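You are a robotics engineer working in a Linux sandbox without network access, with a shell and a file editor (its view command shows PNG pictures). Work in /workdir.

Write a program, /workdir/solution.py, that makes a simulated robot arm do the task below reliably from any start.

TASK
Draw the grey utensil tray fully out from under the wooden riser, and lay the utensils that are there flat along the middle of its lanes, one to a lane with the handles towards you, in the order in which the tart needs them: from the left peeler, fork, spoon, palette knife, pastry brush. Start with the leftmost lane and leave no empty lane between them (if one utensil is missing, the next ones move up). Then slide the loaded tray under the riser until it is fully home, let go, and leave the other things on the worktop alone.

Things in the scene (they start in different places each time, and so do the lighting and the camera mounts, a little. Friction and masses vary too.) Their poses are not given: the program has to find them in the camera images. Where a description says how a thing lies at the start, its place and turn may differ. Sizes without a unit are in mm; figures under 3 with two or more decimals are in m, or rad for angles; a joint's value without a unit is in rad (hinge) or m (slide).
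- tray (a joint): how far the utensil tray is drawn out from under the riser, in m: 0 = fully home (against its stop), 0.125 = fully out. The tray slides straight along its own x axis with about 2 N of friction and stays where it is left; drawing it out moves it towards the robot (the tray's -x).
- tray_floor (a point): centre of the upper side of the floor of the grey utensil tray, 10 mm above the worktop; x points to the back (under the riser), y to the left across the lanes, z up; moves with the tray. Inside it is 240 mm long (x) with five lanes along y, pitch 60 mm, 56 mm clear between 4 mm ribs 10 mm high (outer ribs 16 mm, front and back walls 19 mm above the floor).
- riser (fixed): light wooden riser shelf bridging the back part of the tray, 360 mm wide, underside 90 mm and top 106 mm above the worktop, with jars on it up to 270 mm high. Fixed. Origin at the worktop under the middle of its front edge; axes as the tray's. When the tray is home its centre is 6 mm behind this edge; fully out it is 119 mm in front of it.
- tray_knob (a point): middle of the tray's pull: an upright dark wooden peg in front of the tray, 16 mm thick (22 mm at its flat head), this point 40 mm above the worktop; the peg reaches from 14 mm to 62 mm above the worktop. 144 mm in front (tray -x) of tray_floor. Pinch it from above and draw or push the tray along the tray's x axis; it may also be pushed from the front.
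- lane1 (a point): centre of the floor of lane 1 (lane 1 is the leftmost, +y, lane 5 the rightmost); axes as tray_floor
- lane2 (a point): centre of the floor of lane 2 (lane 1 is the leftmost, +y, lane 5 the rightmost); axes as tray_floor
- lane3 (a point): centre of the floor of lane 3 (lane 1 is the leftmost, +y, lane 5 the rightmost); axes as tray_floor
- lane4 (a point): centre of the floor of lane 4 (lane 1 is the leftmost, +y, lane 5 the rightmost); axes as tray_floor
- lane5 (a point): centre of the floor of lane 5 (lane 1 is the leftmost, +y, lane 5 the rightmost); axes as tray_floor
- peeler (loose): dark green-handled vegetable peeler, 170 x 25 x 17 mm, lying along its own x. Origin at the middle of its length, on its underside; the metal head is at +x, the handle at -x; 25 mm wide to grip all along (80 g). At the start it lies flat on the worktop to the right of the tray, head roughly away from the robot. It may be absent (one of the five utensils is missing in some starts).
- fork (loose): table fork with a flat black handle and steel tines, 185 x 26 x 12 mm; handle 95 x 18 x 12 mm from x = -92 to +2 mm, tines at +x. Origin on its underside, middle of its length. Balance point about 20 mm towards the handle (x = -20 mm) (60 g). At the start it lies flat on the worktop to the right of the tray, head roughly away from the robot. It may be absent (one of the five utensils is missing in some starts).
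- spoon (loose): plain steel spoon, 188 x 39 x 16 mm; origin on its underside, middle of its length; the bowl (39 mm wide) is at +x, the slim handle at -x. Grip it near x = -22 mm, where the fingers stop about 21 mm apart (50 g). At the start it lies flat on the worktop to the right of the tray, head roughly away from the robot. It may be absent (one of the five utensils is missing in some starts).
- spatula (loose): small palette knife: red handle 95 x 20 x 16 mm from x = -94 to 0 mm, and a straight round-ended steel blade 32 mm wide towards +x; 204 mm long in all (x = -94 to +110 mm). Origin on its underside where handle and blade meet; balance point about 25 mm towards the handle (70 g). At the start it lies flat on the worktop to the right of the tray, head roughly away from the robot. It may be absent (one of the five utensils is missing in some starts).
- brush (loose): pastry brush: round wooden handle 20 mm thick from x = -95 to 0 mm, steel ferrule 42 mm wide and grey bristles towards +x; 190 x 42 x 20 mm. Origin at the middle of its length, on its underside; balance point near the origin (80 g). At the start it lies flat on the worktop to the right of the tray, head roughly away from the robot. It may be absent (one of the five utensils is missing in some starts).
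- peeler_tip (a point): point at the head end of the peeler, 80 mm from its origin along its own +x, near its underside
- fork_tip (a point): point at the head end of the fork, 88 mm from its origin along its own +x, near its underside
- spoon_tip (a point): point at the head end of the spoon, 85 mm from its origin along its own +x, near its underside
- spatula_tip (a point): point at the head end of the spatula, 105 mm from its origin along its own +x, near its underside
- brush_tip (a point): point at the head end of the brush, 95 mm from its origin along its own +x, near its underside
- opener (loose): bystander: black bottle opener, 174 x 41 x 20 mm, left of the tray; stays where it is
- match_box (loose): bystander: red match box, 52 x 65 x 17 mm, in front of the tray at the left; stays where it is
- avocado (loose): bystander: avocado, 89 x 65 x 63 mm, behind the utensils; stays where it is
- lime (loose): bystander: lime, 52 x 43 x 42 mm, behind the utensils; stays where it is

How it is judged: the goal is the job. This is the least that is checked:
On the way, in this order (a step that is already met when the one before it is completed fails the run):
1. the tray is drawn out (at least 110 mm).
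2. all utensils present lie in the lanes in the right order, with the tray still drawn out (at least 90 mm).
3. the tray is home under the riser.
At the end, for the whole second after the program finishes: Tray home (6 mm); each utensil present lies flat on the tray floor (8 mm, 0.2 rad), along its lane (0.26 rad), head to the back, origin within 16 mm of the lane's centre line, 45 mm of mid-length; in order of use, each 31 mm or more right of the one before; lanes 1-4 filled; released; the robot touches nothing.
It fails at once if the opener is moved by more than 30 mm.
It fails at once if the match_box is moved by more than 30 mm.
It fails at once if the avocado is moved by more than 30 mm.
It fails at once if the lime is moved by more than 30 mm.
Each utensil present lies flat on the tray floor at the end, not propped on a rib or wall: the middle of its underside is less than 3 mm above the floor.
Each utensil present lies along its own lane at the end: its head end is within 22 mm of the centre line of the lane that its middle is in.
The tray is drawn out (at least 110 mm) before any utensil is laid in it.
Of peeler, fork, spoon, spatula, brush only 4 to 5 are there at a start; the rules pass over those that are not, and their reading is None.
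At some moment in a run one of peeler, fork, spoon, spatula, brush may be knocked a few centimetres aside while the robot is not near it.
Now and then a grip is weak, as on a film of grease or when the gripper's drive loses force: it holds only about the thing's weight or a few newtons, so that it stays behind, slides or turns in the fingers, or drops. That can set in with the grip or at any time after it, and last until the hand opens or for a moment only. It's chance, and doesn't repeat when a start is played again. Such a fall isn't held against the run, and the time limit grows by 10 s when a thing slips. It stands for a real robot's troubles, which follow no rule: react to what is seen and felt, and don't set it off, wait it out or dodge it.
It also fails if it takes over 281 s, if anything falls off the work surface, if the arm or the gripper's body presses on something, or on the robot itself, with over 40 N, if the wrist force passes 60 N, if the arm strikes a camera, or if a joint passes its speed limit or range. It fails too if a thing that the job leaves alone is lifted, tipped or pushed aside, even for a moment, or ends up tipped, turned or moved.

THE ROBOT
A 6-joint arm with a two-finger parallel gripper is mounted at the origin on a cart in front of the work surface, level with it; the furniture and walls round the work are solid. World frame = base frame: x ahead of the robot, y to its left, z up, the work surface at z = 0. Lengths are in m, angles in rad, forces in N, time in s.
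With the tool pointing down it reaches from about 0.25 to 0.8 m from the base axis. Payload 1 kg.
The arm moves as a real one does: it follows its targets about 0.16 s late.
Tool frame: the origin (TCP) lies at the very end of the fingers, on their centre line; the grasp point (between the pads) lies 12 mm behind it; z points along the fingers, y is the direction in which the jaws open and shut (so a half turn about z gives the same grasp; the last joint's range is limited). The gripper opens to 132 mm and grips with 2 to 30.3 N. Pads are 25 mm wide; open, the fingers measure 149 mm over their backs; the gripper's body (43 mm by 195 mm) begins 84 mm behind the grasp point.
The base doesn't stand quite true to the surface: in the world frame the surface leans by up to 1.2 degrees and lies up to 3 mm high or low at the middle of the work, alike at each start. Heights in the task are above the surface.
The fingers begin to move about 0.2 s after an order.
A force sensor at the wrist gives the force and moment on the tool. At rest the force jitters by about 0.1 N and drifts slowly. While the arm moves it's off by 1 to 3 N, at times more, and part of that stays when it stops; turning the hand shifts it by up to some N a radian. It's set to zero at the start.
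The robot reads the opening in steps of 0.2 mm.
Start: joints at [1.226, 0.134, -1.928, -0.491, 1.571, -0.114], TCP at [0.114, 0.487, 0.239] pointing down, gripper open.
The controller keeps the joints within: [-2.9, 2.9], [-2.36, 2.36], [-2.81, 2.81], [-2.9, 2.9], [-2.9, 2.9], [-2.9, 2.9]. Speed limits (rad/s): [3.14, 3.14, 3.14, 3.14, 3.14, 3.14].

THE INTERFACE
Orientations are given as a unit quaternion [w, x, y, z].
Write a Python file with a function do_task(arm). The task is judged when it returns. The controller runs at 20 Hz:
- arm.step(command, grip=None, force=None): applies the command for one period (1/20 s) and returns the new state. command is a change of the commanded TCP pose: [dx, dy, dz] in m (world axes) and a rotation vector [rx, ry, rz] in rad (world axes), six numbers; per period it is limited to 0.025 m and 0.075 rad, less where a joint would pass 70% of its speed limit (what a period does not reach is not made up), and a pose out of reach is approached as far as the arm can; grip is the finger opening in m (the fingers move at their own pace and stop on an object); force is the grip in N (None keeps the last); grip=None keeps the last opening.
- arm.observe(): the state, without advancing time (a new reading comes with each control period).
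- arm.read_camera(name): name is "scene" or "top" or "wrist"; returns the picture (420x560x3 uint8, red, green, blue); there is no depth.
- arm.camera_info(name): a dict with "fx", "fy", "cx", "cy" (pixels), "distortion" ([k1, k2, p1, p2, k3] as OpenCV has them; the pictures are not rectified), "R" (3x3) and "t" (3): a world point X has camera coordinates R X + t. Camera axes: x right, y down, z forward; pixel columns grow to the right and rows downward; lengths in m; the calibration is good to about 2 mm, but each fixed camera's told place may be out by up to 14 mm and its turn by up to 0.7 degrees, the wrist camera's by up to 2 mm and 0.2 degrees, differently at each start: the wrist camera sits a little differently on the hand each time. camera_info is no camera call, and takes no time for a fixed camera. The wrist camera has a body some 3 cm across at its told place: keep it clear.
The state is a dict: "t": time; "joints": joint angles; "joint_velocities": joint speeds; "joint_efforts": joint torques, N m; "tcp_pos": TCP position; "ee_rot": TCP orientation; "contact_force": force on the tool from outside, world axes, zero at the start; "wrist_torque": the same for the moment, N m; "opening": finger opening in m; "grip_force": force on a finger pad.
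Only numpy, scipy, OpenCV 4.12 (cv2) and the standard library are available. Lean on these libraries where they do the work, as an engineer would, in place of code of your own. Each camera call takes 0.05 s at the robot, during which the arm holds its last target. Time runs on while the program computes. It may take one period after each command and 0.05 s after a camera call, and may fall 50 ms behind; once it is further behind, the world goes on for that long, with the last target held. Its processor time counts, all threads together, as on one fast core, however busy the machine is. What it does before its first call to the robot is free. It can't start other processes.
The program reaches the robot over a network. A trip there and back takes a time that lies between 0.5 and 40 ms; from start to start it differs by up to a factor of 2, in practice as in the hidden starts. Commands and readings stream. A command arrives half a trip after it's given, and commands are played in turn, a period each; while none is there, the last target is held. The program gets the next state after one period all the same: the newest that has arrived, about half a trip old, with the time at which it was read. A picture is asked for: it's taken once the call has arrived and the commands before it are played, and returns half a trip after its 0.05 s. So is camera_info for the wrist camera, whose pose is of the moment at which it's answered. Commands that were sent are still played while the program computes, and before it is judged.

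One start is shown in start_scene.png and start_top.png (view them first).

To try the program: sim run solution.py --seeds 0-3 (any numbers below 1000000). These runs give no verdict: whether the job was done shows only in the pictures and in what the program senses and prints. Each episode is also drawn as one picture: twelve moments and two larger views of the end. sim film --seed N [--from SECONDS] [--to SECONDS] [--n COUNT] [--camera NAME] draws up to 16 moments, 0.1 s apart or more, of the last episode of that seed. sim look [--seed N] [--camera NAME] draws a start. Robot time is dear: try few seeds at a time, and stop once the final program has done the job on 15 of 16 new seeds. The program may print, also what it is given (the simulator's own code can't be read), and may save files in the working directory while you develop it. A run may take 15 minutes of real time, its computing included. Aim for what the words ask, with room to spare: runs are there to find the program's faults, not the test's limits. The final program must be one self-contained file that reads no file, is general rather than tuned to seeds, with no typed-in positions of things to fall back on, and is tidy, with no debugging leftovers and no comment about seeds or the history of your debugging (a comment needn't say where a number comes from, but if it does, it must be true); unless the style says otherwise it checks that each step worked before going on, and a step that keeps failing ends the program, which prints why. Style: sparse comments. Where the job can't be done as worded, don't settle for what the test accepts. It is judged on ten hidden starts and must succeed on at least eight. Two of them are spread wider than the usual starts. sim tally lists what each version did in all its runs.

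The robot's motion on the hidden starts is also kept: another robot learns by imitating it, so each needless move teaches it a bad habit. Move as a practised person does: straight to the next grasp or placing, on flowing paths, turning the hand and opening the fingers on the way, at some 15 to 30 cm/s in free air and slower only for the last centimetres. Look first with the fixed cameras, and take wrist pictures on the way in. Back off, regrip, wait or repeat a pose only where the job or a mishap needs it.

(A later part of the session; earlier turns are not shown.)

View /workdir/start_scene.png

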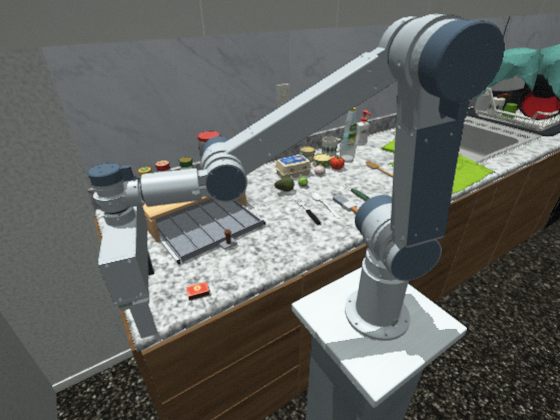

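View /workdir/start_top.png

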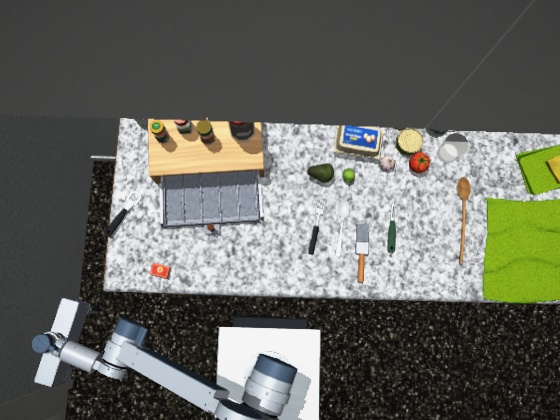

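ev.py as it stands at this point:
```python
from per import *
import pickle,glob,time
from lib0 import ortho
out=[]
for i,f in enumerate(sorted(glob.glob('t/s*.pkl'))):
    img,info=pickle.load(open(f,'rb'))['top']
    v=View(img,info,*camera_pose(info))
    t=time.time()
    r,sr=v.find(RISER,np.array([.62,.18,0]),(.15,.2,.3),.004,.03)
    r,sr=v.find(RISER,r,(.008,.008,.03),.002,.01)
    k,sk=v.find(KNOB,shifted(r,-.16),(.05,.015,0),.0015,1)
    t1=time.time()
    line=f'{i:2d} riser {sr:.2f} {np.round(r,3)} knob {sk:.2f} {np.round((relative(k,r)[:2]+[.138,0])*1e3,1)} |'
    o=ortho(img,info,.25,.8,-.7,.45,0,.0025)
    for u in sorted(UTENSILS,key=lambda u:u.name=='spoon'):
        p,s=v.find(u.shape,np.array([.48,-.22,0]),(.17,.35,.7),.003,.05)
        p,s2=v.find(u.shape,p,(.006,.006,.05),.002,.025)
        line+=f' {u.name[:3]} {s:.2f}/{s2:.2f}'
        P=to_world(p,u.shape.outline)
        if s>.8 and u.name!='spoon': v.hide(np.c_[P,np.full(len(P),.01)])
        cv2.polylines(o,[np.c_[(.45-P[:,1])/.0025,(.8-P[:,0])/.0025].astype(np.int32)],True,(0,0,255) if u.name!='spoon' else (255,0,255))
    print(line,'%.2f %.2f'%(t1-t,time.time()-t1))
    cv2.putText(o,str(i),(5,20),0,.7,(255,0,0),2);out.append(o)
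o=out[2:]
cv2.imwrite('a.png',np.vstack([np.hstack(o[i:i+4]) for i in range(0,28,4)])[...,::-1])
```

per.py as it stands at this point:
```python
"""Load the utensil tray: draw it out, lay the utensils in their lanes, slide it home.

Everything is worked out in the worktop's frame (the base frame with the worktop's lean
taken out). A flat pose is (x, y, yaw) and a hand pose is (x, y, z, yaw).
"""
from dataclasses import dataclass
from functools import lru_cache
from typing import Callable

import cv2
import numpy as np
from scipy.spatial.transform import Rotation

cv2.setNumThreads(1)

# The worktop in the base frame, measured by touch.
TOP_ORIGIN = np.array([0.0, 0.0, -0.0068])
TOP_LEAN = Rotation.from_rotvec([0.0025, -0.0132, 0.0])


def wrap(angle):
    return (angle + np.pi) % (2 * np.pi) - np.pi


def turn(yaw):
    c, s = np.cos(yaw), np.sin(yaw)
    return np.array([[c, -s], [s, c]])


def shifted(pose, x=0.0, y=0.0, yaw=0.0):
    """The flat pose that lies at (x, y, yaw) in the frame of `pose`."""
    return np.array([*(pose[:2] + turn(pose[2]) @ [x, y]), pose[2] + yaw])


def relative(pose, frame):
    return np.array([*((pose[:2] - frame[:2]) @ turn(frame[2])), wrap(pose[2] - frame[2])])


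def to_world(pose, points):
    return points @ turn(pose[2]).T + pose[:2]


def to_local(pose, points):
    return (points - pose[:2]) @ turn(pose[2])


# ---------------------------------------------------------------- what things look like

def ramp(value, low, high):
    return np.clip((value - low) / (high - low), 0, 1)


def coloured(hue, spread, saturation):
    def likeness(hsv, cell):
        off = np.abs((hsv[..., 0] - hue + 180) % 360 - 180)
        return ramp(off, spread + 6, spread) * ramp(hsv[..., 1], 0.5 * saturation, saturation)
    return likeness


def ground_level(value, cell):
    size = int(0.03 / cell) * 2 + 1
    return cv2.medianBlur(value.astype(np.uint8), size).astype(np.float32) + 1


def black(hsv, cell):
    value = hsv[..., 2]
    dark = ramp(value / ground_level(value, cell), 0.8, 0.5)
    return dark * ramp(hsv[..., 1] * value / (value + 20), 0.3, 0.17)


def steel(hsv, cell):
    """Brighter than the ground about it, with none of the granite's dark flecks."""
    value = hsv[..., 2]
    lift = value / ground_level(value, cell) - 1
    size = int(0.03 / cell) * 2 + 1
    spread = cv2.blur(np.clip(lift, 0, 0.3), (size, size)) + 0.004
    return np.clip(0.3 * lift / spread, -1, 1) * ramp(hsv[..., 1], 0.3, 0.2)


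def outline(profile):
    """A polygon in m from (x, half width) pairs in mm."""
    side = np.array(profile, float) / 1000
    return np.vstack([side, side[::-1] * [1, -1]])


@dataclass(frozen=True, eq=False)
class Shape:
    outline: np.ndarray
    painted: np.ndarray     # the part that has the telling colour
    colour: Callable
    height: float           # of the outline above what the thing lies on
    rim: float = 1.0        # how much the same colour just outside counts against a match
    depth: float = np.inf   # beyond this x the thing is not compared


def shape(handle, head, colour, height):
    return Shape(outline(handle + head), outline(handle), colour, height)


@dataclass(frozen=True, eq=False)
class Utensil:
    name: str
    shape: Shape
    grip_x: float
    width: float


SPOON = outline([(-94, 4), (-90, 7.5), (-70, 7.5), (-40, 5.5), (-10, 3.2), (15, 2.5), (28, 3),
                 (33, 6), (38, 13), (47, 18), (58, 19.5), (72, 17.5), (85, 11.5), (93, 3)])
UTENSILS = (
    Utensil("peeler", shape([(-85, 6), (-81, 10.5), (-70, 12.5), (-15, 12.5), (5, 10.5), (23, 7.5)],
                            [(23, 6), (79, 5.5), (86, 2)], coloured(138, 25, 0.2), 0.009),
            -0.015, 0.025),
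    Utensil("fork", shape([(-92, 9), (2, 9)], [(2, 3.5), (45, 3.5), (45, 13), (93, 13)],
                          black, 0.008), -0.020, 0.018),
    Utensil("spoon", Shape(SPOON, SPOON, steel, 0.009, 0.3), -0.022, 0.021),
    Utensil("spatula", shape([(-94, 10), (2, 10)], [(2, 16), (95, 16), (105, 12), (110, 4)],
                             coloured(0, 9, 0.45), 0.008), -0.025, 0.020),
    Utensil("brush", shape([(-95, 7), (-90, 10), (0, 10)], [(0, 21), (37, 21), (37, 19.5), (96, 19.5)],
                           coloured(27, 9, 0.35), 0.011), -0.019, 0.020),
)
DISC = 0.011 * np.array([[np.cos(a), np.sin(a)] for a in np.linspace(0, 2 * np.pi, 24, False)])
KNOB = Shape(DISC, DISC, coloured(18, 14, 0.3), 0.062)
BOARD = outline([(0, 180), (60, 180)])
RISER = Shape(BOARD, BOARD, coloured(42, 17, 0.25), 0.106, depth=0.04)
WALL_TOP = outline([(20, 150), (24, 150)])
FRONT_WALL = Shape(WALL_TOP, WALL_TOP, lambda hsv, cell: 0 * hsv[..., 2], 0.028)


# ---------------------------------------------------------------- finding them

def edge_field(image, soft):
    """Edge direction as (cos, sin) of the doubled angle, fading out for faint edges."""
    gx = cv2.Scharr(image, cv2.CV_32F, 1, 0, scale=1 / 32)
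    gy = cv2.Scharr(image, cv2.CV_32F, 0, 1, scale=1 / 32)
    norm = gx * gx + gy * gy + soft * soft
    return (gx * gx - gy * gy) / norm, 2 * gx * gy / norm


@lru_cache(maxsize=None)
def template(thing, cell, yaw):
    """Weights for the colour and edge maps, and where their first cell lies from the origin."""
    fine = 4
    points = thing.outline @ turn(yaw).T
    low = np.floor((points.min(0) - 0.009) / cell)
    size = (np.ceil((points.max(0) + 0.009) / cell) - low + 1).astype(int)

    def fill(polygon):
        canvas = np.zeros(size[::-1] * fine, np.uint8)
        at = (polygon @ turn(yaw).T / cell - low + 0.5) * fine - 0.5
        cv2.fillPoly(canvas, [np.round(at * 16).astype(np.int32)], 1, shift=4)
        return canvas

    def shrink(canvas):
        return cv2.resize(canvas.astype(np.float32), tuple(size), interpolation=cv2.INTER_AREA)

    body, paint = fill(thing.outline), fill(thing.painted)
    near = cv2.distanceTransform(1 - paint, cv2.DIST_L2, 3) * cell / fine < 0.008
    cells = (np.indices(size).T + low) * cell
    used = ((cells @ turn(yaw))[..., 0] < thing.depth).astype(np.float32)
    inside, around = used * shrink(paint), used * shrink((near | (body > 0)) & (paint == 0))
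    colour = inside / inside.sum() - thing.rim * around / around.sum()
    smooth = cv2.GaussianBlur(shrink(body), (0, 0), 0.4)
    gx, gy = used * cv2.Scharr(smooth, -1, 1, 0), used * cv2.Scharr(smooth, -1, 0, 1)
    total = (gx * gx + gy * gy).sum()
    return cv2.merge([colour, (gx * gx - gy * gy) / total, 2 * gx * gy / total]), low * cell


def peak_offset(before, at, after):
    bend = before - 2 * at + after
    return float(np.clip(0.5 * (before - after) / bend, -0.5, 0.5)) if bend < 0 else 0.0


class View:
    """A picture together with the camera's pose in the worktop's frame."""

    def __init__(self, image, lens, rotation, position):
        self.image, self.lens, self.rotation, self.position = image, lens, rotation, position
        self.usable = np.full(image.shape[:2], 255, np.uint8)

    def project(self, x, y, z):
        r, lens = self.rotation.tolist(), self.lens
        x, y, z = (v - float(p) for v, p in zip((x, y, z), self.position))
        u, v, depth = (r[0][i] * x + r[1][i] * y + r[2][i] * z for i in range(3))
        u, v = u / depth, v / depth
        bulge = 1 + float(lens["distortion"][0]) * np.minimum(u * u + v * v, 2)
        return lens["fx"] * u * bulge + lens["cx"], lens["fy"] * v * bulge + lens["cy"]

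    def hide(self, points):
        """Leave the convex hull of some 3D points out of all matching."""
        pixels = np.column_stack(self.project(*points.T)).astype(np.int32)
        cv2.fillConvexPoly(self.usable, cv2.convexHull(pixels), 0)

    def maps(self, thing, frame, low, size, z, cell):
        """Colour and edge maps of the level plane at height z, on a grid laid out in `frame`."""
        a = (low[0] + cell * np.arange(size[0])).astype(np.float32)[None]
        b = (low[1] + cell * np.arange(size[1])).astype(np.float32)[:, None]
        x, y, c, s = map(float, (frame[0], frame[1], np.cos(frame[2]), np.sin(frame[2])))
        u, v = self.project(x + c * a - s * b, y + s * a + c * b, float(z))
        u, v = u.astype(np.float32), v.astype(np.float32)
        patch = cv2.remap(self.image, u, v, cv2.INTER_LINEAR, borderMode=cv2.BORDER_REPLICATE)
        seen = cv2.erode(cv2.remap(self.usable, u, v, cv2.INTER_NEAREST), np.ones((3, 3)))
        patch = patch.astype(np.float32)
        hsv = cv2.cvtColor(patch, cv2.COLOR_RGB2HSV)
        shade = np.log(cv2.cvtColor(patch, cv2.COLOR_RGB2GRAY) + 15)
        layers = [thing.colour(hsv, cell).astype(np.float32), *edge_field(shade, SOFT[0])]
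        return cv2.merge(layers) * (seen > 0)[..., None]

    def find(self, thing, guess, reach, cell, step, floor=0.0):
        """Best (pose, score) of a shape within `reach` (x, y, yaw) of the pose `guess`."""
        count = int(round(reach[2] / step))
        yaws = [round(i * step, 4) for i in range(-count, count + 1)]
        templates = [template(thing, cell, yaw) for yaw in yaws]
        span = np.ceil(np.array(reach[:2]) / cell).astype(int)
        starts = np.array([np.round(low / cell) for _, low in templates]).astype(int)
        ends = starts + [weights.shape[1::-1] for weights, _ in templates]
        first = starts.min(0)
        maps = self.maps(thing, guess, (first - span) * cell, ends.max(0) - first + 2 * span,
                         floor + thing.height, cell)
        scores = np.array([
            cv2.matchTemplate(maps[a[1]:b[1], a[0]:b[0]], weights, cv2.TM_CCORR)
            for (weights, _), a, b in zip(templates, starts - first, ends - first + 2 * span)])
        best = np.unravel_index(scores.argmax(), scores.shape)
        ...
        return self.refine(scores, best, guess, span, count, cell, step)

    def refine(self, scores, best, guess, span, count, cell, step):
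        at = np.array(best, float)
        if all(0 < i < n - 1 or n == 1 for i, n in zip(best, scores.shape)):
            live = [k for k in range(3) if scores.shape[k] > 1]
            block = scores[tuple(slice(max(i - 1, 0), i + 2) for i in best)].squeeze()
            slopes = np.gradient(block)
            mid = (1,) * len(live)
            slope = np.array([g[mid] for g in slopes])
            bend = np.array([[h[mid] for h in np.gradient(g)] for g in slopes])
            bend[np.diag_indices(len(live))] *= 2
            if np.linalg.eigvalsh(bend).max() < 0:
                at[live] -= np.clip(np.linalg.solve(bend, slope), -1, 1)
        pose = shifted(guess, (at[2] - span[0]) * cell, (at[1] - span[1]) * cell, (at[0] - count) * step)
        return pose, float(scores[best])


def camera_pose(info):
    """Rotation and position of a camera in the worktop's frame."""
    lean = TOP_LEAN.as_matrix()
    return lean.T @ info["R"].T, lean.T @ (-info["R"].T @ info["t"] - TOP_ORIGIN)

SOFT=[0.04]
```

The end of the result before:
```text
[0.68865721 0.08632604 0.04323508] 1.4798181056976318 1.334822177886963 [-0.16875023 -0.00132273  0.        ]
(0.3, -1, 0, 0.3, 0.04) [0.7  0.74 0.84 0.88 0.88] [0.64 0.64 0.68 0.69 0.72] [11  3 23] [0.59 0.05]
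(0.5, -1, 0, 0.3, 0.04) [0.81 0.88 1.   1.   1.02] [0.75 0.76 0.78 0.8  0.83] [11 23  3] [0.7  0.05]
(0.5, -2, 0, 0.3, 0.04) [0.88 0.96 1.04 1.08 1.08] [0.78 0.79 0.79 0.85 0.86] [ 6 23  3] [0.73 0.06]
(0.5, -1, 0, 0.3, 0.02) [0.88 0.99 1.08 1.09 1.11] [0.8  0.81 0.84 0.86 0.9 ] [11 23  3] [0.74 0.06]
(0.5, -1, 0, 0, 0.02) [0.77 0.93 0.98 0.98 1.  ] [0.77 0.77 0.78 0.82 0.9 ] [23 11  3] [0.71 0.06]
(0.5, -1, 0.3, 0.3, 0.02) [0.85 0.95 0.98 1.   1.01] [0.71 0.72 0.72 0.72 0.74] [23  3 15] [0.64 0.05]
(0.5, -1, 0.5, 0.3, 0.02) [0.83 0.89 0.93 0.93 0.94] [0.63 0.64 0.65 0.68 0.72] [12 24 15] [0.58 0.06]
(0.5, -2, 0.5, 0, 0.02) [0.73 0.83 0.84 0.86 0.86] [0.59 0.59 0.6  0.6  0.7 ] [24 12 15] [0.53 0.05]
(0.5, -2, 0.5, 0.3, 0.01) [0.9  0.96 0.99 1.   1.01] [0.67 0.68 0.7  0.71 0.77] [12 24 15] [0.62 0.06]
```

```bash
cd /workdir; cat > solution.py <<'E'
"""Load the utensil tray: draw it out, lay the utensils in their lanes, slide it home.

Everything is worked out in the worktop's frame (the base frame with the worktop's lean
taken out). A flat pose is (x, y, yaw) and a hand pose is (x, y, z, yaw).
"""
from dataclasses import dataclass
from functools import lru_cache
from itertools import product
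from typing import Callable

import cv2
import numpy as np
from scipy.spatial.transform import Rotation

cv2.setNumThreads(1)

# The worktop in the base frame, measured by touch.
TOP_ORIGIN = np.array([0.0, 0.0, -0.0068])
TOP_LEAN = Rotation.from_rotvec([0.0025, -0.0132, 0.0])

PERIOD = 0.05
RAMP = 0.35
FAST, RISE, SINK, CREEP = 0.28, 0.22, 0.12, 0.014
TURN_RATE = 1.1
GRIP_FORCE = 12.0
FINGER, PAD = 0.0085, 0.025
TIP_GAP = 0.002             # fingertips above what a utensil lies on
CARRY_Z, TRAVEL_Z, SEARCH_Z = 0.08, 0.105, 0.15
TRIES = 5

TRAY_TRAVEL = 0.125
TRAY_HOME = 0.006           # tray centre behind the riser's edge
TRAY_FLOOR = 0.010
TRAY_HALF = np.array([0.124, 0.158])
KNOB_X, KNOB_GRIP_Z = -0.144, 0.033
LANE_PITCH = 0.060
RISER_HALF = 0.18


class Failure(Exception):
    pass


# ---------------------------------------------------------------- plane geometry

def wrap(angle):
    return (angle + np.pi) % (2 * np.pi) - np.pi


def turn(yaw):
    c, s = np.cos(yaw), np.sin(yaw)
    return np.array([[c, -s], [s, c]])


def to_world(pose, points):
    return points @ turn(pose[2]).T + pose[:2]


def to_local(pose, points):
    return (points - pose[:2]) @ turn(pose[2])


def shifted(pose, x=0.0, y=0.0, yaw=0.0):
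    """The flat pose that lies at (x, y, yaw) in the frame of `pose`."""
    return np.append(to_world(pose, np.array([x, y])), pose[2] + yaw)


def relative(pose, frame):
    return np.append(to_local(frame, pose[:2]), wrap(pose[2] - frame[2]))


def above(pose, z):
    return np.array([pose[0], pose[1], z, pose[2]])


def flat(hand_pose):
    return hand_pose[[0, 1, 3]]


def box(x0, x1, y0, y1):
    return np.array([[x0, y0], [x1, y0], [x1, y1], [x0, y1]])


def lifted(points, z):
    return np.column_stack([points, np.full(len(points), z)])


def border(polygon, spacing=0.005):
    return np.vstack([np.linspace(a, b, int(np.linalg.norm(b - a) / spacing) + 1, endpoint=False)
                      for a, b in zip(polygon, np.roll(polygon, -1, 0))])


def gap(polygon, others, spacing=0.005):
    """Least distance from a polygon's border to any of the others, negative inside them."""
    points = (1000 * border(polygon, spacing)).tolist()
    contours = [(1000 * other).astype(np.float32) for other in others]
    return min((-cv2.pointPolygonTest(c, p, True) / 1000 for c in contours for p in points), default=1.0)


# ---------------------------------------------------------------- what things look like

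def ramp(value, low, high):
    return np.clip((value - low) / (high - low), 0, 1)


def coloured(hue, spread, saturation):
    def likeness(hsv, cell):
        off = np.abs((hsv[..., 0] - hue + 180) % 360 - 180)
        return ramp(off, spread + 6, spread) * ramp(hsv[..., 1], 0.5 * saturation, saturation)
    return likeness


def window(cell):
    return int(0.03 / cell) * 2 + 1


def contrast(hsv, cell):
    """Brightness as a share of that of the ground round about."""
    return (hsv[..., 2] + 1) / (cv2.medianBlur(hsv[..., 2].astype(np.uint8), window(cell)) + np.float32(1))


def black(hsv, cell):
    tint = hsv[..., 1] * hsv[..., 2] / (hsv[..., 2] + 20)
    return ramp(contrast(hsv, cell), 0.8, 0.5) * ramp(tint, 0.3, 0.17)


def steel(hsv, cell):
    """Colourless, and both brighter and smoother than the flecked ground round about."""
    size = (window(cell),) * 2
    lift = contrast(hsv, cell) - 1
    bright = np.clip(0.5 * lift / (cv2.blur(np.clip(lift, 0, 0.3), size) + 0.002), -1, 1)
    shade = np.log(hsv[..., 2] + 15)
    slope = cv2.magnitude(cv2.Scharr(shade, -1, 1, 0), cv2.Scharr(shade, -1, 0, 1))
    smooth = np.clip(1 - slope / (0.6 * cv2.blur(np.minimum(slope, 4), size) + 1e-3), -0.3, 1)
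    return (0.5 * bright + 0.65 * smooth) * ramp(hsv[..., 1], 0.3, 0.2)


def any_colour(hsv, cell):
    return np.zeros_like(hsv[..., 2])


def outline(profile):
    """A symmetric polygon in m from (x, half width) pairs in mm."""
    side = np.array(profile, float) / 1000
    return np.vstack([side, side[::-1] * [1, -1]])


@dataclass(frozen=True, eq=False)
class Shape:
    outline: np.ndarray
    painted: np.ndarray     # the part that has the telling colour
    colour: Callable
    height: float           # of the outline above what the thing lies on
    sure: float = 0.9       # a match that scores this much is believed
    rim: float = 1.0        # how much the same colour just outside counts against a match
    depth: float = np.inf   # beyond this x the thing is not compared


@dataclass(frozen=True, eq=False)
class Utensil:
    name: str
    shape: Shape
    grip_x: float
    width: float


def handled(handle, head, colour, height):
    return Shape(outline(handle + head), outline(handle), colour, height)


def plain(polygon, *args, **options):
    return Shape(polygon, polygon, *args, **options)


PEELER = Utensil("peeler", handled(
    [(-85, 6), (-81, 10.5), (-70, 12.5), (-15, 12.5), (5, 10.5), (23, 7.5)],
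    [(23, 6), (79, 5.5), (86, 2)], coloured(138, 25, 0.2), 0.009), -0.015, 0.025)
FORK = Utensil("fork", handled(
    [(-92, 9), (2, 9)], [(2, 3.5), (45, 3.5), (45, 13), (93, 13)], black, 0.008), -0.020, 0.018)
SPOON = Utensil("spoon", plain(outline(
    [(-94, 4), (-90, 7.5), (-70, 7.5), (-40, 5.5), (-10, 3.2), (15, 2.5), (28, 3), (33, 6),
     (38, 13), (47, 18), (58, 19.5), (72, 17.5), (85, 11.5), (93, 3)]),
    steel, 0.009, sure=0.75, rim=0.3), -0.022, 0.021)
SPATULA = Utensil("palette knife", handled(
    [(-94, 10), (2, 10)], [(2, 16), (95, 16), (105, 12), (110, 4)],
    coloured(0, 9, 0.45), 0.008), -0.025, 0.020)
BRUSH = Utensil("pastry brush", handled(
    [(-95, 7), (-90, 10), (0, 10)], [(0, 21), (37, 21), (37, 19.5), (96, 19.5)],
    coloured(27, 9, 0.35), 0.011), -0.019, 0.020)
ORDER = (PEELER, FORK, SPOON, SPATULA, BRUSH)

KNOB = plain(np.array([turn(a) @ [0.011, 0] for a in np.linspace(0, 2 * np.pi, 24, endpoint=False)]),
             coloured(18, 14, 0.3), 0.062, sure=0.8)
RISER = plain(outline([(0, 180), (60, 180)]), coloured(42, 17, 0.25), 0.106, depth=0.04)
FRONT_WALL = plain(outline([(-124, 150), (-120, 150)]), any_colour, 0.028, sure=0.3)


# ---------------------------------------------------------------- finding them in a picture

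def edge_field(image, faint=0.02):
    """Edge direction as (cos, sin) of the doubled angle, fading out for faint edges."""
    gx = cv2.Scharr(image, -1, 1, 0, scale=1 / 32)
    gy = cv2.Scharr(image, -1, 0, 1, scale=1 / 32)
    norm = gx * gx + gy * gy + faint * faint
    return (gx * gx - gy * gy) / norm, 2 * gx * gy / norm


@lru_cache(maxsize=None)
def template(shape, cell, yaw):
    """Weights for the colour and edge maps, and the index of their first cell from the origin."""
    fine = 4
    points = shape.outline @ turn(yaw).T
    first = np.floor((points.min(0) - 0.009) / cell).astype(int)
    size = np.ceil((points.max(0) + 0.009) / cell).astype(int) - first + 1

    def fill(polygon):
        canvas = np.zeros(size[::-1] * fine, np.uint8)
        corners = (polygon @ turn(yaw).T / cell - first + 0.5) * fine - 0.5
        return cv2.fillPoly(canvas, [np.round(corners * 16).astype(np.int32)], 1, shift=4)

    def shrink(canvas):
        return cv2.resize(canvas.astype(np.float32), tuple(size), interpolation=cv2.INTER_AREA)

    body, paint = fill(shape.outline), fill(shape.painted)
    near = cv2.distanceTransform(1 - paint, cv2.DIST_L2, 3) * cell / fine < 0.008
    used = (((np.indices(size).T + first) * cell @ turn(yaw))[..., 0] < shape.depth).astype(np.float32)
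    inside, around = used * shrink(paint), used * shrink((near | (body > 0)) & (paint == 0))
    colour = inside / inside.sum() - shape.rim * around / around.sum()
    soft = cv2.GaussianBlur(shrink(body), (0, 0), 0.4)
    gx, gy = used * cv2.Scharr(soft, -1, 1, 0), used * cv2.Scharr(soft, -1, 0, 1)
    total = (gx * gx + gy * gy).sum()
    return cv2.merge([colour, (gx * gx - gy * gy) / total, 2 * gx * gy / total]), first


def summit(scores):
    """Index of the highest score, and the same refined between cells by a parabola per axis."""
    best = np.unravel_index(scores.argmax(), scores.shape)
    exact = np.array(best, float)
    for axis, i in enumerate(best):
        if 0 < i < scores.shape[axis] - 1:
            before, at, after = scores[best[:axis] + (slice(i - 1, i + 2),) + best[axis + 1:]]
            exact[axis] += 0.5 * (after - before) / (2 * at - before - after + 1e-9)
    return best, exact


@dataclass(frozen=True)
class Grid:
    cell: float
    step: float

    def yaws(self, reach):
        count = round(reach / self.step)
        return [round(i * self.step, 4) for i in range(-count, count + 1)]


COARSE, MEDIUM, FINE = Grid(0.003, 0.06), Grid(0.002, 0.03), Grid(0.001, 0.01)


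class View:
    """A picture together with the camera's pose in the worktop's frame."""

    def __init__(self, image, lens, rotation, position, finest):
        self.image, self.lens, self.rotation, self.position = image, lens, rotation, position
        self.finest = finest
        self.usable = np.full(image.shape[:2], 255, np.uint8)

    def project(self, x, y, z):
        r, lens = self.rotation.tolist(), self.lens
        x, y, z = (v - float(p) for v, p in zip((x, y, z), self.position))
        u, v, depth = (r[0][i] * x + r[1][i] * y + r[2][i] * z for i in range(3))
        u, v = u / depth, v / depth
        bulge = 1 + float(lens["distortion"][0]) * np.minimum(u * u + v * v, 2)
        return lens["fx"] * u * bulge + lens["cx"], lens["fy"] * v * bulge + lens["cy"]

    def hide(self, *points):
        """Leave the convex hull of some 3D points out of all matching."""
        pixels = np.column_stack(self.project(*np.vstack(points).T)).astype(np.int32)
        cv2.fillConvexPoly(self.usable, cv2.convexHull(pixels), 0)

    def rectify(self, frame, first, size, z, cell):
        """The level plane at height z on a grid laid out in `frame`, and which cells are seen."""
        a = (cell * (first[0] + np.arange(size[0]))).astype(np.float32)[None]
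        b = (cell * (first[1] + np.arange(size[1]))).astype(np.float32)[:, None]
        x, y, c, s = map(float, (frame[0], frame[1], np.cos(frame[2]), np.sin(frame[2])))
        u, v = (m.astype(np.float32) for m in self.project(x + c * a - s * b, y + s * a + c * b, float(z)))
        patch = cv2.remap(self.image, u, v, cv2.INTER_LINEAR, borderMode=cv2.BORDER_REPLICATE)
        seen = cv2.erode(cv2.remap(self.usable, u, v, cv2.INTER_NEAREST), np.ones((3, 3)))
        return patch.astype(np.float32), seen > 0

    def match(self, shape, guess, reach, grid, floor=0.0):
        """Best (pose, score) of a shape within `reach` (x, y, yaw) of `guess`; a perfect score is 2."""
        cell, yaws = grid.cell, grid.yaws(reach[2])
        weights, starts = zip(*(template(shape, cell, yaw) for yaw in yaws))
        span = np.ceil(np.array(reach[:2]) / cell).astype(int)
        first = np.min(starts, axis=0)
        starts = starts - first
        ends = starts + [w.shape[1::-1] for w in weights] + 2 * span
        patch, seen = self.rectify(guess, first - span, ends.max(0), floor + shape.height, cell)
        colour = shape.colour(cv2.cvtColor(patch, cv2.COLOR_RGB2HSV), cell)
        edges = edge_field(np.log(cv2.cvtColor(patch, cv2.COLOR_RGB2GRAY) + 15))
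        maps = cv2.merge([layer * seen for layer in (colour, *edges)])
        scores = np.array([cv2.matchTemplate(maps[a[1]:b[1], a[0]:b[0]], w, cv2.TM_CCORR)
                           for w, a, b in zip(weights, starts, ends)])
        (k, row, column), exact = summit(scores)
        pose = shifted(guess, *((exact[:0:-1] - span) * cell), yaws[0] + exact[0] * grid.step)
        weight = np.maximum(weights[k][..., 0], 0) + np.hypot(weights[k][..., 1], weights[k][..., 2])
        under = seen[starts[k][1] + row:, starts[k][0] + column:][:weight.shape[0], :weight.shape[1]]
        return pose, float(scores[k, row, column] / max(weight[under].sum() / weight.sum(), 0.5))

    def find(self, shape, guess, reach, floor=0.0):
        """The pose of a shape near `guess`, or None if it isn't seen there."""
        turns = reach[2] > 0
        pose, score = self.match(shape, guess, reach, COARSE, floor)
        pose, score = self.match(shape, pose, (0.004, 0.004, 0.06 * turns), MEDIUM, floor)
        if score < shape.sure:
            return None
        if self.finest is FINE:
            pose, _ = self.match(shape, pose, (0.002, 0.002, 0.02 * turns), FINE, floor)
        return pose

    def is_bare(self, pose, half):
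        """Whether a rectangle shows nothing but worktop: no colour and no large dark patch."""
        count = np.ceil(np.array(half) / COARSE.cell).astype(int)
        patch, seen = self.rectify(pose, -count, 2 * count, 0.0, COARSE.cell)
        hsv = cv2.cvtColor(cv2.blur(patch, (3, 3)), cv2.COLOR_RGB2HSV)
        return seen.all() and hsv[..., 1].max() < 0.25 and hsv[..., 2].min() > 0.3 * np.median(hsv[..., 2])


def camera_pose(info):
    lean = TOP_LEAN.as_matrix()
    return lean.T @ info["R"].T, lean.T @ (-info["R"].T @ info["t"] - TOP_ORIGIN)


# ---------------------------------------------------------------- moving the hand

def tool_frame(state):
    """Rotation and position of the tool in the worktop's frame."""
    rotation = Rotation.from_quat(state["ee_rot"], scalar_first=True)
    return (TOP_LEAN.inv() * rotation).as_matrix(), TOP_LEAN.inv().apply(state["tcp_pos"] - TOP_ORIGIN)


@dataclass
class Stroke:
    """A straight move that speeds up over `ease` s and starts to slow down after `run` s."""
    change: np.ndarray
    start: float
    run: float
    ease: float

    @property
    def end(self):
        return self.start + self.run + self.ease

    def done_by(self, time):
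        def covered(t):
            early = min(max(t, 0), self.ease)
            return early / 2 - self.ease / (2 * np.pi) * np.sin(np.pi * early / self.ease) + max(t - self.ease, 0)
        t = time - self.start
        return self.change * (covered(t) - covered(t - self.run)) / self.run


class Hand:
    """Plays strokes that overlap in time, so that the corners between them are rounded."""

    def __init__(self, arm):
        self.arm = arm
        self.state = arm.observe()
        self.clock = 0.0
        self.order = None
        self.reset()
        self.resync()
        self.lens = arm.camera_info("wrist")
        (camera, lens_at), (tool, tcp) = camera_pose(self.lens), tool_frame(arm.observe())
        self.mount = tool.T @ camera, tool.T @ (lens_at - tcp)

    @property
    def pose(self):
        rotation, position = tool_frame(self.state)
        return np.append(position, np.arctan2(rotation[1, 0], rotation[0, 0]))

    @property
    def force(self):
        return self.state["contact_force"]

    @property
    def opening(self):
        return self.state["opening"]

    @property
    def target(self):
        return self.base + sum(stroke.done_by(self.clock) for stroke in self.strokes)

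    @property
    def goal(self):
        return self.base + sum(stroke.change for stroke in self.strokes)

    @property
    def end(self):
        return max((stroke.end for stroke in self.strokes), default=self.clock)

    def resync(self):
        self.sent = self.state["tcp_pos"], Rotation.from_quat(self.state["ee_rot"], scalar_first=True)

    def reset(self):
        """Drop all strokes and stay where the hand really is, which lets off any push."""
        self.base, self.strokes = self.pose, []

    def brake(self):
        self.base, self.strokes = self.target, []

    def move(self, goal, speed, ease=RAMP, delay=0.0, at_once=False):
        """Queue a stroke to `goal`; it sets in as the one before starts to slow down."""
        change = goal - self.goal
        run = max(np.linalg.norm(change[:3]) / speed, abs(change[3]) / TURN_RATE, 0.02)
        if run < ease:
            run = ease = np.sqrt(run * ease)
        start = self.clock
        if self.strokes and not at_once:
            start = max(start, self.strokes[-1].start + self.strokes[-1].run + delay)
        self.strokes.append(Stroke(change, start, run, ease))
        return self.strokes[-1]

    def move_z(self, z, speed, **timing):
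        return self.move(above(flat(self.goal), z), speed, **timing)

    def grip(self, opening):
        self.order = float(opening)

    def step(self):
        self.clock += PERIOD
        target = self.target
        position = TOP_LEAN.apply(target[:3]) + TOP_ORIGIN
        rotation = TOP_LEAN * Rotation.from_euler("ZX", [target[3], np.pi])
        command = np.append(position - self.sent[0], (rotation * self.sent[1].inv()).as_rotvec())
        self.sent = position, rotation
        self.state = self.arm.step(command, grip=self.order, force=GRIP_FORCE)
        self.base = self.base + sum(s.change for s in self.strokes if s.end <= self.clock)
        self.strokes = [s for s in self.strokes if s.end > self.clock]

    def play(self, until=None, stop=lambda: False):
        """Play on to the given time or to the last stroke's end; True if `stop` cut that short."""
        until = self.end if until is None else until
        while self.clock < until - PERIOD / 2:
            self.step()
            if stop():
                return True
        return False

    def wait(self, seconds, stop=lambda: False):
        return self.play(self.clock + seconds, stop)

    def lower(self, limit, stop=lambda: False):
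        """Play the queued descent, and stop short if the hand is pushed up; True if it was."""
        level = self.force[2]

        def pushed():
            return self.force[2] - level > limit

        if self.play(self.end + PERIOD, lambda: pushed() or stop()) and pushed():
            self.reset()
            self.base[2] += 0.0005
            return True
        return False

    def close(self):
        """Shut the fingers and return the opening at which they stop."""
        self.grip(0.0)
        self.wait(0.25)
        for _ in range(20):
            before = self.opening
            self.step()
            if abs(self.opening - before) < 0.0005:
                break
        return self.opening

    def look(self):
        """A wrist picture with the gripper itself masked out, and the hand's pose at that moment."""
        image = self.arm.read_camera("wrist")
        self.state = self.arm.observe()
        tool, tcp = tool_frame(self.state)
        view = View(image, self.lens, tool @ self.mount[0], tcp + tool @ self.mount[1], FINE)
        inner = self.opening / 2
        for side in (-1, 1):
            tip = lifted(box(-0.013, 0.013, side * inner, side * (inner + 0.009)), 0.0)
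            root = lifted(box(-0.015, 0.015, side * inner, side * (inner + 0.020)), -0.09)
            view.hide(np.vstack([tip, root]) @ tool.T + tcp)
        view.hide(lifted(box(-0.023, 0.023, -0.07, 0.07), -0.088) @ tool.T + tcp)
        return view, self.pose


# ---------------------------------------------------------------- the job

class Job:
    def __init__(self, arm):
        self.arm = arm
        self.hand = Hand(arm)
        self.top_lens = arm.camera_info("top")
        self.top_error = np.zeros(2)
        self.registered = False
        self.poses = {}         # of the utensils that are there
        self.laid = {}          # utensil: its lane, counted from 0
        self.riser = self.tray = None

    def run(self):
        self.survey()
        for item in sorted(filter(self.blocks_tray, self.poses), key=lambda u: self.poses[u][1]):
            self.transfer(item, lambda: self.free_spot(item))
        self.slide_tray(TRAY_TRAVEL)
        for _ in range(TRIES):
            for item in ORDER:
                if item in self.poses and item not in self.laid:
                    self.load(item)
            if self.slide_tray(0.0):
                self.hand.play(self.hand.end + 0.2)
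                return
        raise Failure("the utensils don't stay in their lanes")

    # ---- what is where

    def overhead(self):
        """A picture from the top camera, with the arm masked out."""
        image = self.arm.read_camera("top")
        rotation, position = camera_pose(self.top_lens)
        view = View(image, self.top_lens, rotation, position + np.append(self.top_error, 0), MEDIUM)
        hand = self.hand.pose
        wrist = to_world(flat(hand), box(-0.06, 0.06, -0.06, 0.06))
        view.hide(lifted(box(-0.1, 0.1, -0.1, 0.1), 0.5), lifted(wrist, hand[2] + 0.3))
        view.hide(lifted(to_world(flat(hand), box(-0.025, 0.025, -0.1, 0.1)), hand[2] + 0.14))
        return view

    def survey(self):
        view = self.overhead()
        self.riser = view.find(RISER, np.array([0.62, 0.18, 0.0]), (0.16, 0.22, 0.36))
        if self.riser is None:
            raise Failure("the riser isn't to be seen")
        knob = view.find(KNOB, shifted(self.riser, KNOB_X - 0.05), (0.08, 0.015, 0))
        if knob is None:
            raise Failure("the tray's knob isn't to be seen")
        self.tray = shifted(knob, -KNOB_X)
        view.hide(lifted(to_world(self.tray, box(-0.13, 0.2, -0.168, 0.168)), 0.02))
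        for item in sorted(ORDER, key=lambda u: u is SPOON):
            pose = self.scan_worktop(view, item)
            if pose is not None:
                self.poses[item] = pose
                view.hide(lifted(self.footprint(item), item.shape.height))
        if len(self.poses) < len(ORDER) - 1:
            raise Failure(f"only {len(self.poses)} utensils are to be seen")

    def scan_worktop(self, view, item):
        left = self.tray[1] - 0.03
        return view.find(item.shape, np.array([0.48, (left - 0.58) / 2, 0.0]), (0.17, (left + 0.58) / 2, 0.78))

    def register(self, seen, expected):
        """Take the top camera's offset out of all that it has placed, given one wrist sighting."""
        error = np.append((seen - expected)[:2], 0.0)
        self.top_error += error[:2]
        self.riser, self.tray = self.riser + error, self.tray + error
        self.poses = {item: pose + error for item, pose in self.poses.items()}
        self.registered = True

    def refresh(self, but=None):
        """Follow the utensils on the worktop from above, in case one was knocked."""
        waiting = [item for item in self.poses if item not in self.laid and item is not but]
        if not waiting:
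            return
        view = self.overhead()
        for item in sorted(waiting, key=lambda u: u is SPOON):
            pose = view.find(item.shape, self.poses[item], (0.05, 0.05, 0.48))
            if pose is not None:
                self.poses[item] = pose
                view.hide(lifted(self.footprint(item), item.shape.height))

    def hide_others(self, view, item):
        """The spoon has no colour of its own, so other steel must not be taken for it."""
        if item is SPOON:
            for other in self.poses.keys() - {item}:
                view.hide(lifted(self.footprint(other), self.floor_at(self.poses[other]) + other.shape.height))
        return view

    def search(self, item):
        """Look for a utensil that isn't where it was expected; None if it is nowhere."""
        hand = self.hand
        hand.grip(0.1)
        hand.move_z(SEARCH_Z, RISE)
        hand.play(hand.end + 0.1)
        view, here = hand.look()
        pose = self.hide_others(view, item).find(item.shape, flat(here), (0.11, 0.17, 2.4), TRAY_FLOOR)
        for step_back in (False, True):
            if pose is not None:
                break
            if step_back:
                hand.move(above(shifted(self.riser, -0.3, 0.25), SEARCH_Z), FAST)
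                hand.play(hand.end + 0.1)
            view = self.hide_others(self.overhead(), item)
            pose = view.find(item.shape, self.poses[item], (0.15, 0.25, 2.4), TRAY_FLOOR)
            if pose is None:
                pose = self.scan_worktop(view, item)
        return pose

    def footprint(self, item, pose=None):
        return to_world(self.poses[item] if pose is None else pose, item.shape.outline)

    def tray_at(self, drawn):
        return shifted(self.riser, TRAY_HOME - drawn)

    def tray_footprint(self):
        return to_world(self.tray, box(-TRAY_HALF[0], 0.3, -TRAY_HALF[1], TRAY_HALF[1]))

    def tray_sweep(self):
        return to_world(self.tray_at(TRAY_TRAVEL), box(-TRAY_HALF[0], 0.3, -TRAY_HALF[1], TRAY_HALF[1]))

    def floor_at(self, pose):
        return TRAY_FLOOR if (np.abs(to_local(self.tray, pose[:2])) < TRAY_HALF).all() else 0.0

    def blocks_tray(self, item):
        grip = shifted(self.poses[item], item.grip_x)
        parts = [self.footprint(item), *self.fingers(grip, item.width + 0.012)]
        return min(gap(part, [self.tray_sweep()]) for part in parts) < 0.005

    def free_spot(self, item):
        """The nearest bare place on the worktop where a utensil can wait for its turn."""
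        taken = [self.tray_sweep(), *(self.footprint(u) for u in self.poses if u is not item)]
        view, here, half = self.overhead(), self.poses[item], (0.12, 0.04)
        area = box(-half[0], half[0], -half[1], half[1])
        spots = [np.array([x, y, self.tray[2]]) for x, y in
                 product(np.arange(0.36, 0.56, 0.03), np.arange(-0.55, self.tray[1], 0.015))]
        for spot in sorted(spots, key=lambda s: np.linalg.norm(s[:2] - here[:2])):
            clear = all(gap(other, [to_world(spot, area)], 0.04) > 0 for other in taken)
            if clear and gap(to_world(spot, area), taken, 0.04) > 0 and view.is_bare(spot, half):
                return spot
        raise Failure(f"there is no room to put the {item.name} out of the tray's way")

    def lane_pose(self, item, lane):
        x = item.shape.outline[:, 0]
        return shifted(self.tray, -(x.min() + x.max()) / 2, (2 - lane) * LANE_PITCH)

    def lies_well(self, item, pose, target):
        """Whether a utensil lies along the middle of its lane, clear of ribs and walls."""
        ends = to_local(target, to_world(pose, np.array([[-0.09, 0.0], [0.09, 0.0]])))
        widest = np.abs(to_local(target, self.footprint(item, pose))[:, 1]).max()
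        return abs(relative(pose, target)[0]) < 0.015 and np.abs(ends[:, 1]).max() < 0.009 and widest < 0.029

    # ---- handling utensils

    @staticmethod
    def fingers(grip, opening):
        return [to_world(grip, box(-PAD / 2, PAD / 2, side * opening / 2, side * (opening / 2 + FINGER)))
                for side in (-1, 1)]

    def plan_grip(self, item):
        """(x along the utensil, opening, room left) of the grip nearest its balance point that fits."""
        pose = self.poses[item]
        things = [self.footprint(u) for u in self.poses
                  if u is not item and np.linalg.norm(self.poses[u][:2] - pose[:2]) < 0.2]
        if self.floor_at(pose):
            things += [to_world(self.tray, box(-0.124, 0.124, y - 0.002, y + 0.002))
                       for y in LANE_PITCH * np.arange(-2.5, 3)]
        else:
            things.append(self.tray_footprint())
        riser = to_world(self.riser, box(0, 0.2, -RISER_HALF, RISER_HALF))
        options = []
        for back, slack in product((0, 0.012, 0.024, 0.036, 0.048), (0.018, 0.012, 0.008)):
            grip, opening = shifted(pose, item.grip_x - back), item.width + slack
            room = min(gap(finger, things) for finger in self.fingers(grip, opening))
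            body = gap(to_world(grip, box(-0.022, 0.022, -0.098, 0.098)), [riser], 0.02)
            options.append((item.grip_x - back, opening, room if body > 0.008 else body - 1))
            if options[-1][2] > 0.005:
                break
        return max(options, key=lambda option: option[2])

    def come_over(self, pose, travel_z, look_z):
        """Head for a point above `pose`, and take a wrist picture as the hand starts down."""
        hand = self.hand
        if hand.goal[2] < look_z:
            hand.move_z(travel_z, RISE)
        across = hand.move(above(pose, travel_z), FAST)
        hand.move_z(look_z, SINK, delay=0.15)
        hand.play(across.end + 0.05)
        return hand.look()[0]

    def sight(self, item):
        """Bring the hand over a utensil and fix its pose with the wrist camera."""
        for _ in range(TRIES):
            expected = self.poses[item]
            grip_x, opening, _ = self.plan_grip(item)
            floor = self.floor_at(expected)
            self.hand.grip(max(opening, 0.04))
            view = self.come_over(shifted(expected, grip_x), TRAVEL_Z, floor + 0.055)
            self.hide_others(view, item)
            pose = view.find(item.shape, expected, (0.018, 0.018, 0.12), floor)
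            if pose is None:
                pose = view.find(item.shape, expected, (0.06, 0.07, 0.78), floor)
            if pose is None:
                pose = self.search(item)
                if pose is None:
                    return False
                self.poses[item] = pose
                continue
            if not self.registered:
                self.register(pose, expected)
            self.poses[item] = pose
            off = relative(pose, expected)
            if np.hypot(*off[:2]) < 0.03 and abs(off[2]) < 0.3:
                return True
        return False

    def pick(self, item, unsettled):
        """Take hold of a sighted utensil; returns the x of the grip along it, or None."""
        hand = self.hand
        grip_x, opening, room = self.plan_grip(item)
        if room < -0.5:
            raise Failure(f"the {item.name} lies too near the riser for the gripper")
        grip = shifted(self.poses[item], grip_x)
        floor = self.floor_at(grip)
        hand.grip(opening)
        aside = np.linalg.norm(grip[:2] - hand.goal[:2])
        hand.move(above(grip, hand.goal[2]), SINK, at_once=True)
        if unsettled or room < 0.003:
            hand.move_z(floor + 0.03, SINK)
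            hand.move_z(floor + TIP_GAP, CREEP, ease=0.2, delay=0.1)
            hand.lower(4.0)
        else:
            hand.move_z(floor + TIP_GAP, SINK, at_once=aside < 0.012)
            hand.lower(7.0)
        width = hand.close()
        return grip_x if 0.3 * item.width < width < item.width + 0.006 else None

    def carry(self, item, grip_x, target, unsettled):
        """Take the held utensil to `target` and lower it there; False if it is lost on the way."""
        hand = self.hand
        floor = self.floor_at(target)

        def lost():
            return hand.opening < 0.004

        hand.move_z(CARRY_Z, RISE, ease=0.3)
        start = relative(self.poses[item], self.tray)
        if floor and start[0] > 0.003 and start[1] < -TRAY_HALF[1]:
            # Keep the head clear of the riser's front corner.
            corner = shifted(self.tray, grip_x - 0.012, max(start[1], -RISER_HALF - 0.06))
            hand.move(above(corner, CARRY_Z), FAST, delay=0.05)
        across = hand.move(above(shifted(target, grip_x), CARRY_Z), FAST, delay=0.05 * (len(hand.strokes) == 1))
        if not hand.play(across.start + across.run, lost):
            view, here = hand.look()
            held = view.find(item.shape, shifted(flat(here), -grip_x), (0.03, 0.006, 0.18), here[2] - TIP_GAP)
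            if held is None:
                unsettled = True
            else:
                in_hand = relative(flat(here), held)
                hand.move(above(shifted(target, in_hand[0], 0.0, in_hand[2]), CARRY_Z), SINK, at_once=True)
            hand.play(across.end - 0.15, lost)
            rest = floor + TIP_GAP + 0.0005
            if unsettled:
                hand.move_z(rest + 0.015, SINK / 2)
                hand.move_z(rest, CREEP, ease=0.2)
            else:
                hand.move_z(rest + 0.008, 0.18, ease=0.3, at_once=True)
                hand.move_z(rest, 0.04, ease=0.2, delay=0.12)
            if not lost():
                hand.lower(7.0, lost)
        if lost():
            hand.brake()
            self.poses[item] = shifted(flat(hand.pose), -grip_x)
            return False
        return True

    def let_go(self, opening, but=None):
        """Open the fingers, using the moment for a look from above, and start upwards."""
        hand = self.hand
        held = hand.opening
        hand.grip(opening)
        hand.step()
        self.refresh(but)
        hand.wait(1.0, lambda: hand.opening > min(held + 0.003, opening - 0.002))
        return hand.move_z(TRAVEL_Z, RISE, ease=0.3)

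    def transfer(self, item, destination):
        """Move a utensil to the pose that `destination` gives; False if it isn't there to take."""
        hand = self.hand
        unsettled = self.floor_at(self.poses[item]) > 0
        for _ in range(TRIES + 2):
            if not self.sight(item):
                return False
            grip_x = self.pick(item, unsettled)
            if grip_x is None:
                print(f"missed the {item.name}")
                self.let_go(max(hand.opening + 0.006, item.width + 0.012), item)
                unsettled = True
                continue
            target = destination()
            if not self.carry(item, grip_x, target, unsettled):
                print(f"lost hold of the {item.name}")
                unsettled = True
                continue
            up = self.let_go(hand.opening + 0.011, item)
            hand.play(up.start + up.run + 0.05)
            pose = hand.look()[0].find(item.shape, target, (0.024, 0.015, 0.18), self.floor_at(target))
            self.poses[item] = target if pose is None else pose
            if pose is not None and self.lies_well(item, pose, target):
                return True
            print(f"the {item.name} doesn't lie right")
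            unsettled = True
        raise Failure(f"the {item.name} can't be laid down properly")

    def load(self, item):
        lane = [u for u in ORDER if u in self.poses].index(item)
        if self.transfer(item, lambda: self.lane_pose(item, lane)):
            self.laid[item] = lane
        else:
            raise Failure(f"the {item.name} can't be found any more")

    def check_lanes(self, view):
        for item, lane in list(self.laid.items()):
            target = self.lane_pose(item, lane)
            pose, score = view.match(item.shape, self.poses[item], (0.006, 0.006, 0.03), MEDIUM, TRAY_FLOOR)
            if score < 0.8 * item.shape.sure:
                print(f"the {item.name} has left its lane")
                del self.laid[item]
        return len(self.laid) == len(self.poses)

    # ---- handling the tray

    def sight_tray(self, view, reach):
        knob = view.find(KNOB, shifted(self.tray, KNOB_X), reach)
        if knob is None:
            raise Failure("the wrist camera doesn't see the tray's knob")
        return shifted(knob, -KNOB_X)

    def align_tray(self, view):
        """Fix the poses of tray and riser from the first close look at knob and front wall."""
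        seen = self.sight_tray(view, (0.045, 0.045, 0))
        self.register(seen, self.tray)
        drawn = TRAY_HOME - relative(self.tray, self.riser)[0]
        wall, score = view.match(FRONT_WALL, self.tray, (0.004, 0, 0.04), FINE)
        if score > FRONT_WALL.sure:
            self.tray = shifted(np.append(shifted(seen, KNOB_X)[:2], wall[2]), -KNOB_X)
        self.riser = shifted(self.tray, drawn - TRAY_HOME)

    def slide_tray(self, drawn):
        """Pinch the knob and run the tray against a stop; False if its load isn't in order."""
        hand = self.hand
        for attempt in range(TRIES):
            hand.grip(0.042)
            view = self.come_over(shifted(self.tray, KNOB_X), 0.115, 0.08)
            if drawn and not attempt:
                self.align_tray(view)
            else:
                self.tray = shifted(self.tray, relative(self.sight_tray(view, (0.06, 0.01, 0)), self.tray)[0])
            if not drawn and not attempt and not self.check_lanes(view):
                return False
            knob = shifted(self.tray, KNOB_X)
            hand.move(above(knob, hand.goal[2]), SINK, at_once=True)
            hand.move_z(KNOB_GRIP_Z, SINK)
            hand.lower(7.0)
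            free = hand.force
            stopped = hand.close() > 0.012 and self.run_to_stop(drawn, free)
            self.tray = shifted(np.append(hand.pose[:2], self.tray[2]), -KNOB_X)
            up = self.let_go(0.042)
            hand.play(up.start + up.run + 0.15)
            self.tray = shifted(self.tray, relative(self.sight_tray(hand.look()[0], (0.06, 0.01, 0)), self.tray)[0])
            short = relative(self.tray, self.tray_at(drawn))[0]
            if stopped and abs(short) < (0.009 if drawn else 0.004):
                self.riser = shifted(self.tray, drawn - TRAY_HOME)
                return True
            print(f"the tray stopped {1000 * abs(short):.0f} mm off its end")
        raise Failure("the tray won't run to its stop")

    def run_to_stop(self, drawn, free):
        """Slide the pinched tray, yielding sideways to its rails; True once the stop is felt."""
        hand = self.hand
        along, sideways = turn(self.tray[2]).T * (-1 if drawn else 1)
        way = (self.tray_at(drawn)[:2] - self.tray[:2]) @ along
        doubt = 0.007 if drawn else 0.004
        start = hand.goal
        hand.move(start + np.append(along * max(way - doubt, 0), [0, 0]), 0.18)
        hand.move(start + np.append(along * (way + doubt + 0.006), [0, 0]), 0.025, ease=0.2, delay=0.15)
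        while hand.strokes and hand.opening > 0.012:
            hand.step()
            force = (hand.force - free)[:2]
            side = force @ sideways
            hand.base[:2] += sideways * np.clip(2e-5 * (side - np.clip(side, -1.5, 1.5)), -3e-4, 3e-4)
            near = (hand.pose - start)[:2] @ along > way - 2 * doubt
            if -force @ along > (8.0 if near else 16.0):
                hand.reset()
                return near
        hand.brake()
        return False


def prepare_templates():
    for item in ORDER:
        for grid, reach in ((COARSE, 2.4), (MEDIUM, 0.06), (FINE, 0.02)):
            for yaw in grid.yaws(reach):
                template(item.shape, grid.cell, yaw)
    for shape, grid, reach in ((RISER, COARSE, 0.36), (RISER, MEDIUM, 0.06), (FRONT_WALL, FINE, 0.04)):
        for yaw in grid.yaws(reach):
            template(shape, grid.cell, yaw)


def do_task(arm):
    prepare_templates()
    try:
        Job(arm).run()
    except Failure as reason:
        print(f"stopped: {reason}")
E
cat > mkdev.py <<'E'
import sys
s=open('solution.py').read()
s+='''

# ---------------- dev harness
import pickle, time as _time
_do=do_task
LOG={'steps':[],'pics':[],'finds':[],'ev':[]}
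_now=[0.0]
_find=View.find; _match=View.match
def _name(sh):
    for u in ORDER:
        if u.shape is sh: return u.name
    return {id(KNOB):'knob',id(RISER):'riser',id(FRONT_WALL):'wall'}.get(id(sh),'?')
def match(self,shape,guess,reach,grid,floor=0.0):
    t=_time.process_time();r=_match(self,shape,guess,reach,grid,floor)
    if not hasattr(self,'k'):
        self.k=len(LOG['pics']);LOG['pics'].append((_now[0],self.image,self.lens,self.rotation,self.position,self.usable))
    LOG['finds'].append((self.k,_name(shape),guess,reach,grid.cell,floor,r[0],r[1],_time.process_time()-t));return r
View.match=match
def _trace(cls,n):
    f=getattr(cls,n)
    def g(self,*a,**k):
        t=_now[0];r=f(self,*a,**k);LOG['ev'].append((t,_now[0],n,[getattr(x,'name',x) for x in a if not callable(x) and not isinstance(x,View)],r if not isinstance(r,(View,Stroke)) else None));return r
    setattr(cls,n,g)
for n in 'survey sight pick carry let_go search run_to_stop slide_tray plan_grip free_spot'.split(): _trace(Job,n)
for n in 'close lower'.split(): _trace(Hand,n)
_step=Hand.step
def step(self):
    _step(self);_now[0]=self.state['t'];LOG['steps'].append((self.target,self.pose,self.state,self.order))
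Hand.step=step
INJECT
def do_task(arm):
    try: _do(arm)
    finally:
        info=arm.camera_info('top');LOG['end']=(arm.read_camera('top'),info)
        key='%05d'%(abs(info['t'][1])*1e7%1e5);print('key',key)
        pickle.dump(LOG,open(f'/workdir/r/{key}.pkl','wb'))
'''.replace('INJECT',open(sys.argv[1]).read() if len(sys.argv)>1 else '')
open('dev.py','w').write(s)
E
mkdir -p r; cat > go.sh <<'E'
python3 mkdev.py $2; sim run dev.py --seeds $1 > run.log; cat run.log
grep -E "^seed [0-9]+:|key" run.log | paste - - | awk '{gsub(":","",$2); print $2,$NF}' | while read s k; do mv r/$k.pkl r/s$s.pkl; done
E
cat > ev.py <<'E'
from solution import *
import pickle,glob,time
prepare_templates()
class A:
    def __init__(s,d): s.d=d
    def read_camera(s,n): return s.d[n][0]
    def camera_info(s,n): return s.d['top'][1]
    def observe(s): return dict(tcp_pos=np.array([.114,.487,.239]),ee_rot=np.array([0,.7838,.621,0]))
for i,f in enumerate(sorted(glob.glob('t/s*.pkl'))):
    j=Job(A(pickle.load(open(f,'rb'))));t=time.time();j.survey();t=time.time()-t
    b=[u for u in j.poses if j.blocks_tray(u)];t2=time.time()
    sp=[np.round(j.free_spot(u),2) for u in b];t2=time.time()-t2
    print(i,round(t,2),[u.name for u in ORDER if u not in j.poses],np.round(relative(j.tray,j.riser)[:2]*1e3),[u.name for u in b],sp,round(t2,2),[tuple(np.round(np.array(j.plan_grip(u))*1e3).tolist()) for u in j.poses if j.plan_grip(u)[2]<.008])
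E
python3 ev.py
```

```text
0 0.79 [] [-17.   1.] [] [] 0.0 []
1 0.82 ['fork'] [-4.  1.] [] [] 0.0 []
2 0.73 [] [-9. -0.] [] [] 0.0 []
3 0.8 [] [6. 0.] [] [] 0.0 []
4 0.78 [] [-8.  2.] [] [] 0.0 []
5 0.75 [] [5. 0.] [] [] 0.0 []
6 0.7 ['palette knife'] [-25.   2.] [] [] 0.0 []
7 0.6 ['fork'] [-4.  1.] [] [] 0.0 []
8 0.61 [] [-21.  -3.] [] [] 0.0 []
9 0.77 [] [-13.   2.] [] [] 0.0 []
10 0.68 ['spoon'] [-8. -3.] [] [] 0.0 []
11 0.76 [] [3. 0.] [] [] 0.0 []
12 0.6 [] [-24.  -0.] ['peeler', 'palette knife'] [array([ 0.39, -0.13,  0.05]), array([ 0.39, -0.13,  0.05])] 0.02 []
13 0.72 ['palette knife'] [ 4. -1.] [] [] 0.0 []
14 0.83 [] [-11.  -3.] [] [] 0.0 []
15 0.84 [] [-13.   0.] [] [] 0.0 [(-15.0, 33.0, -6.0)]
16 0.71 [] [-9.  0.] [] [] 0.0 []
17 0.83 [] [ 2. -0.] [] [] 0.0 []
18 0.84 ['spoon'] [-20.  -3.] [] [] 0.0 []
19 0.8 ['palette knife'] [-2. -0.] [] [] 0.0 []
20 0.86 ['pastry brush'] [-7. -0.] [] [] 0.0 []
21 0.83 ['palette knife'] [-17.  -2.] [] [] 0.0 []
22 0.7 ['pastry brush'] [-8. -2.] [] [] 0.0 []
23 0.81 ['pastry brush'] [-9.  1.] [] [] 0.0 []
24 0.85 [] [-11.   0.] [] [] 0.0 []
25 0.76 [] [ 9. -0.] [] [] 0.0 []
26 0.81 [] [-17.  -3.] [] [] 0.0 []
27 0.75 ['palette knife'] [-23.   0.] [] [] 0.0 []
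28 0.78 [] [3. 0.] [] [] 0.0 []
29 0.74 ['fork'] [ 4. -1.] [] [] 0.0 []
```

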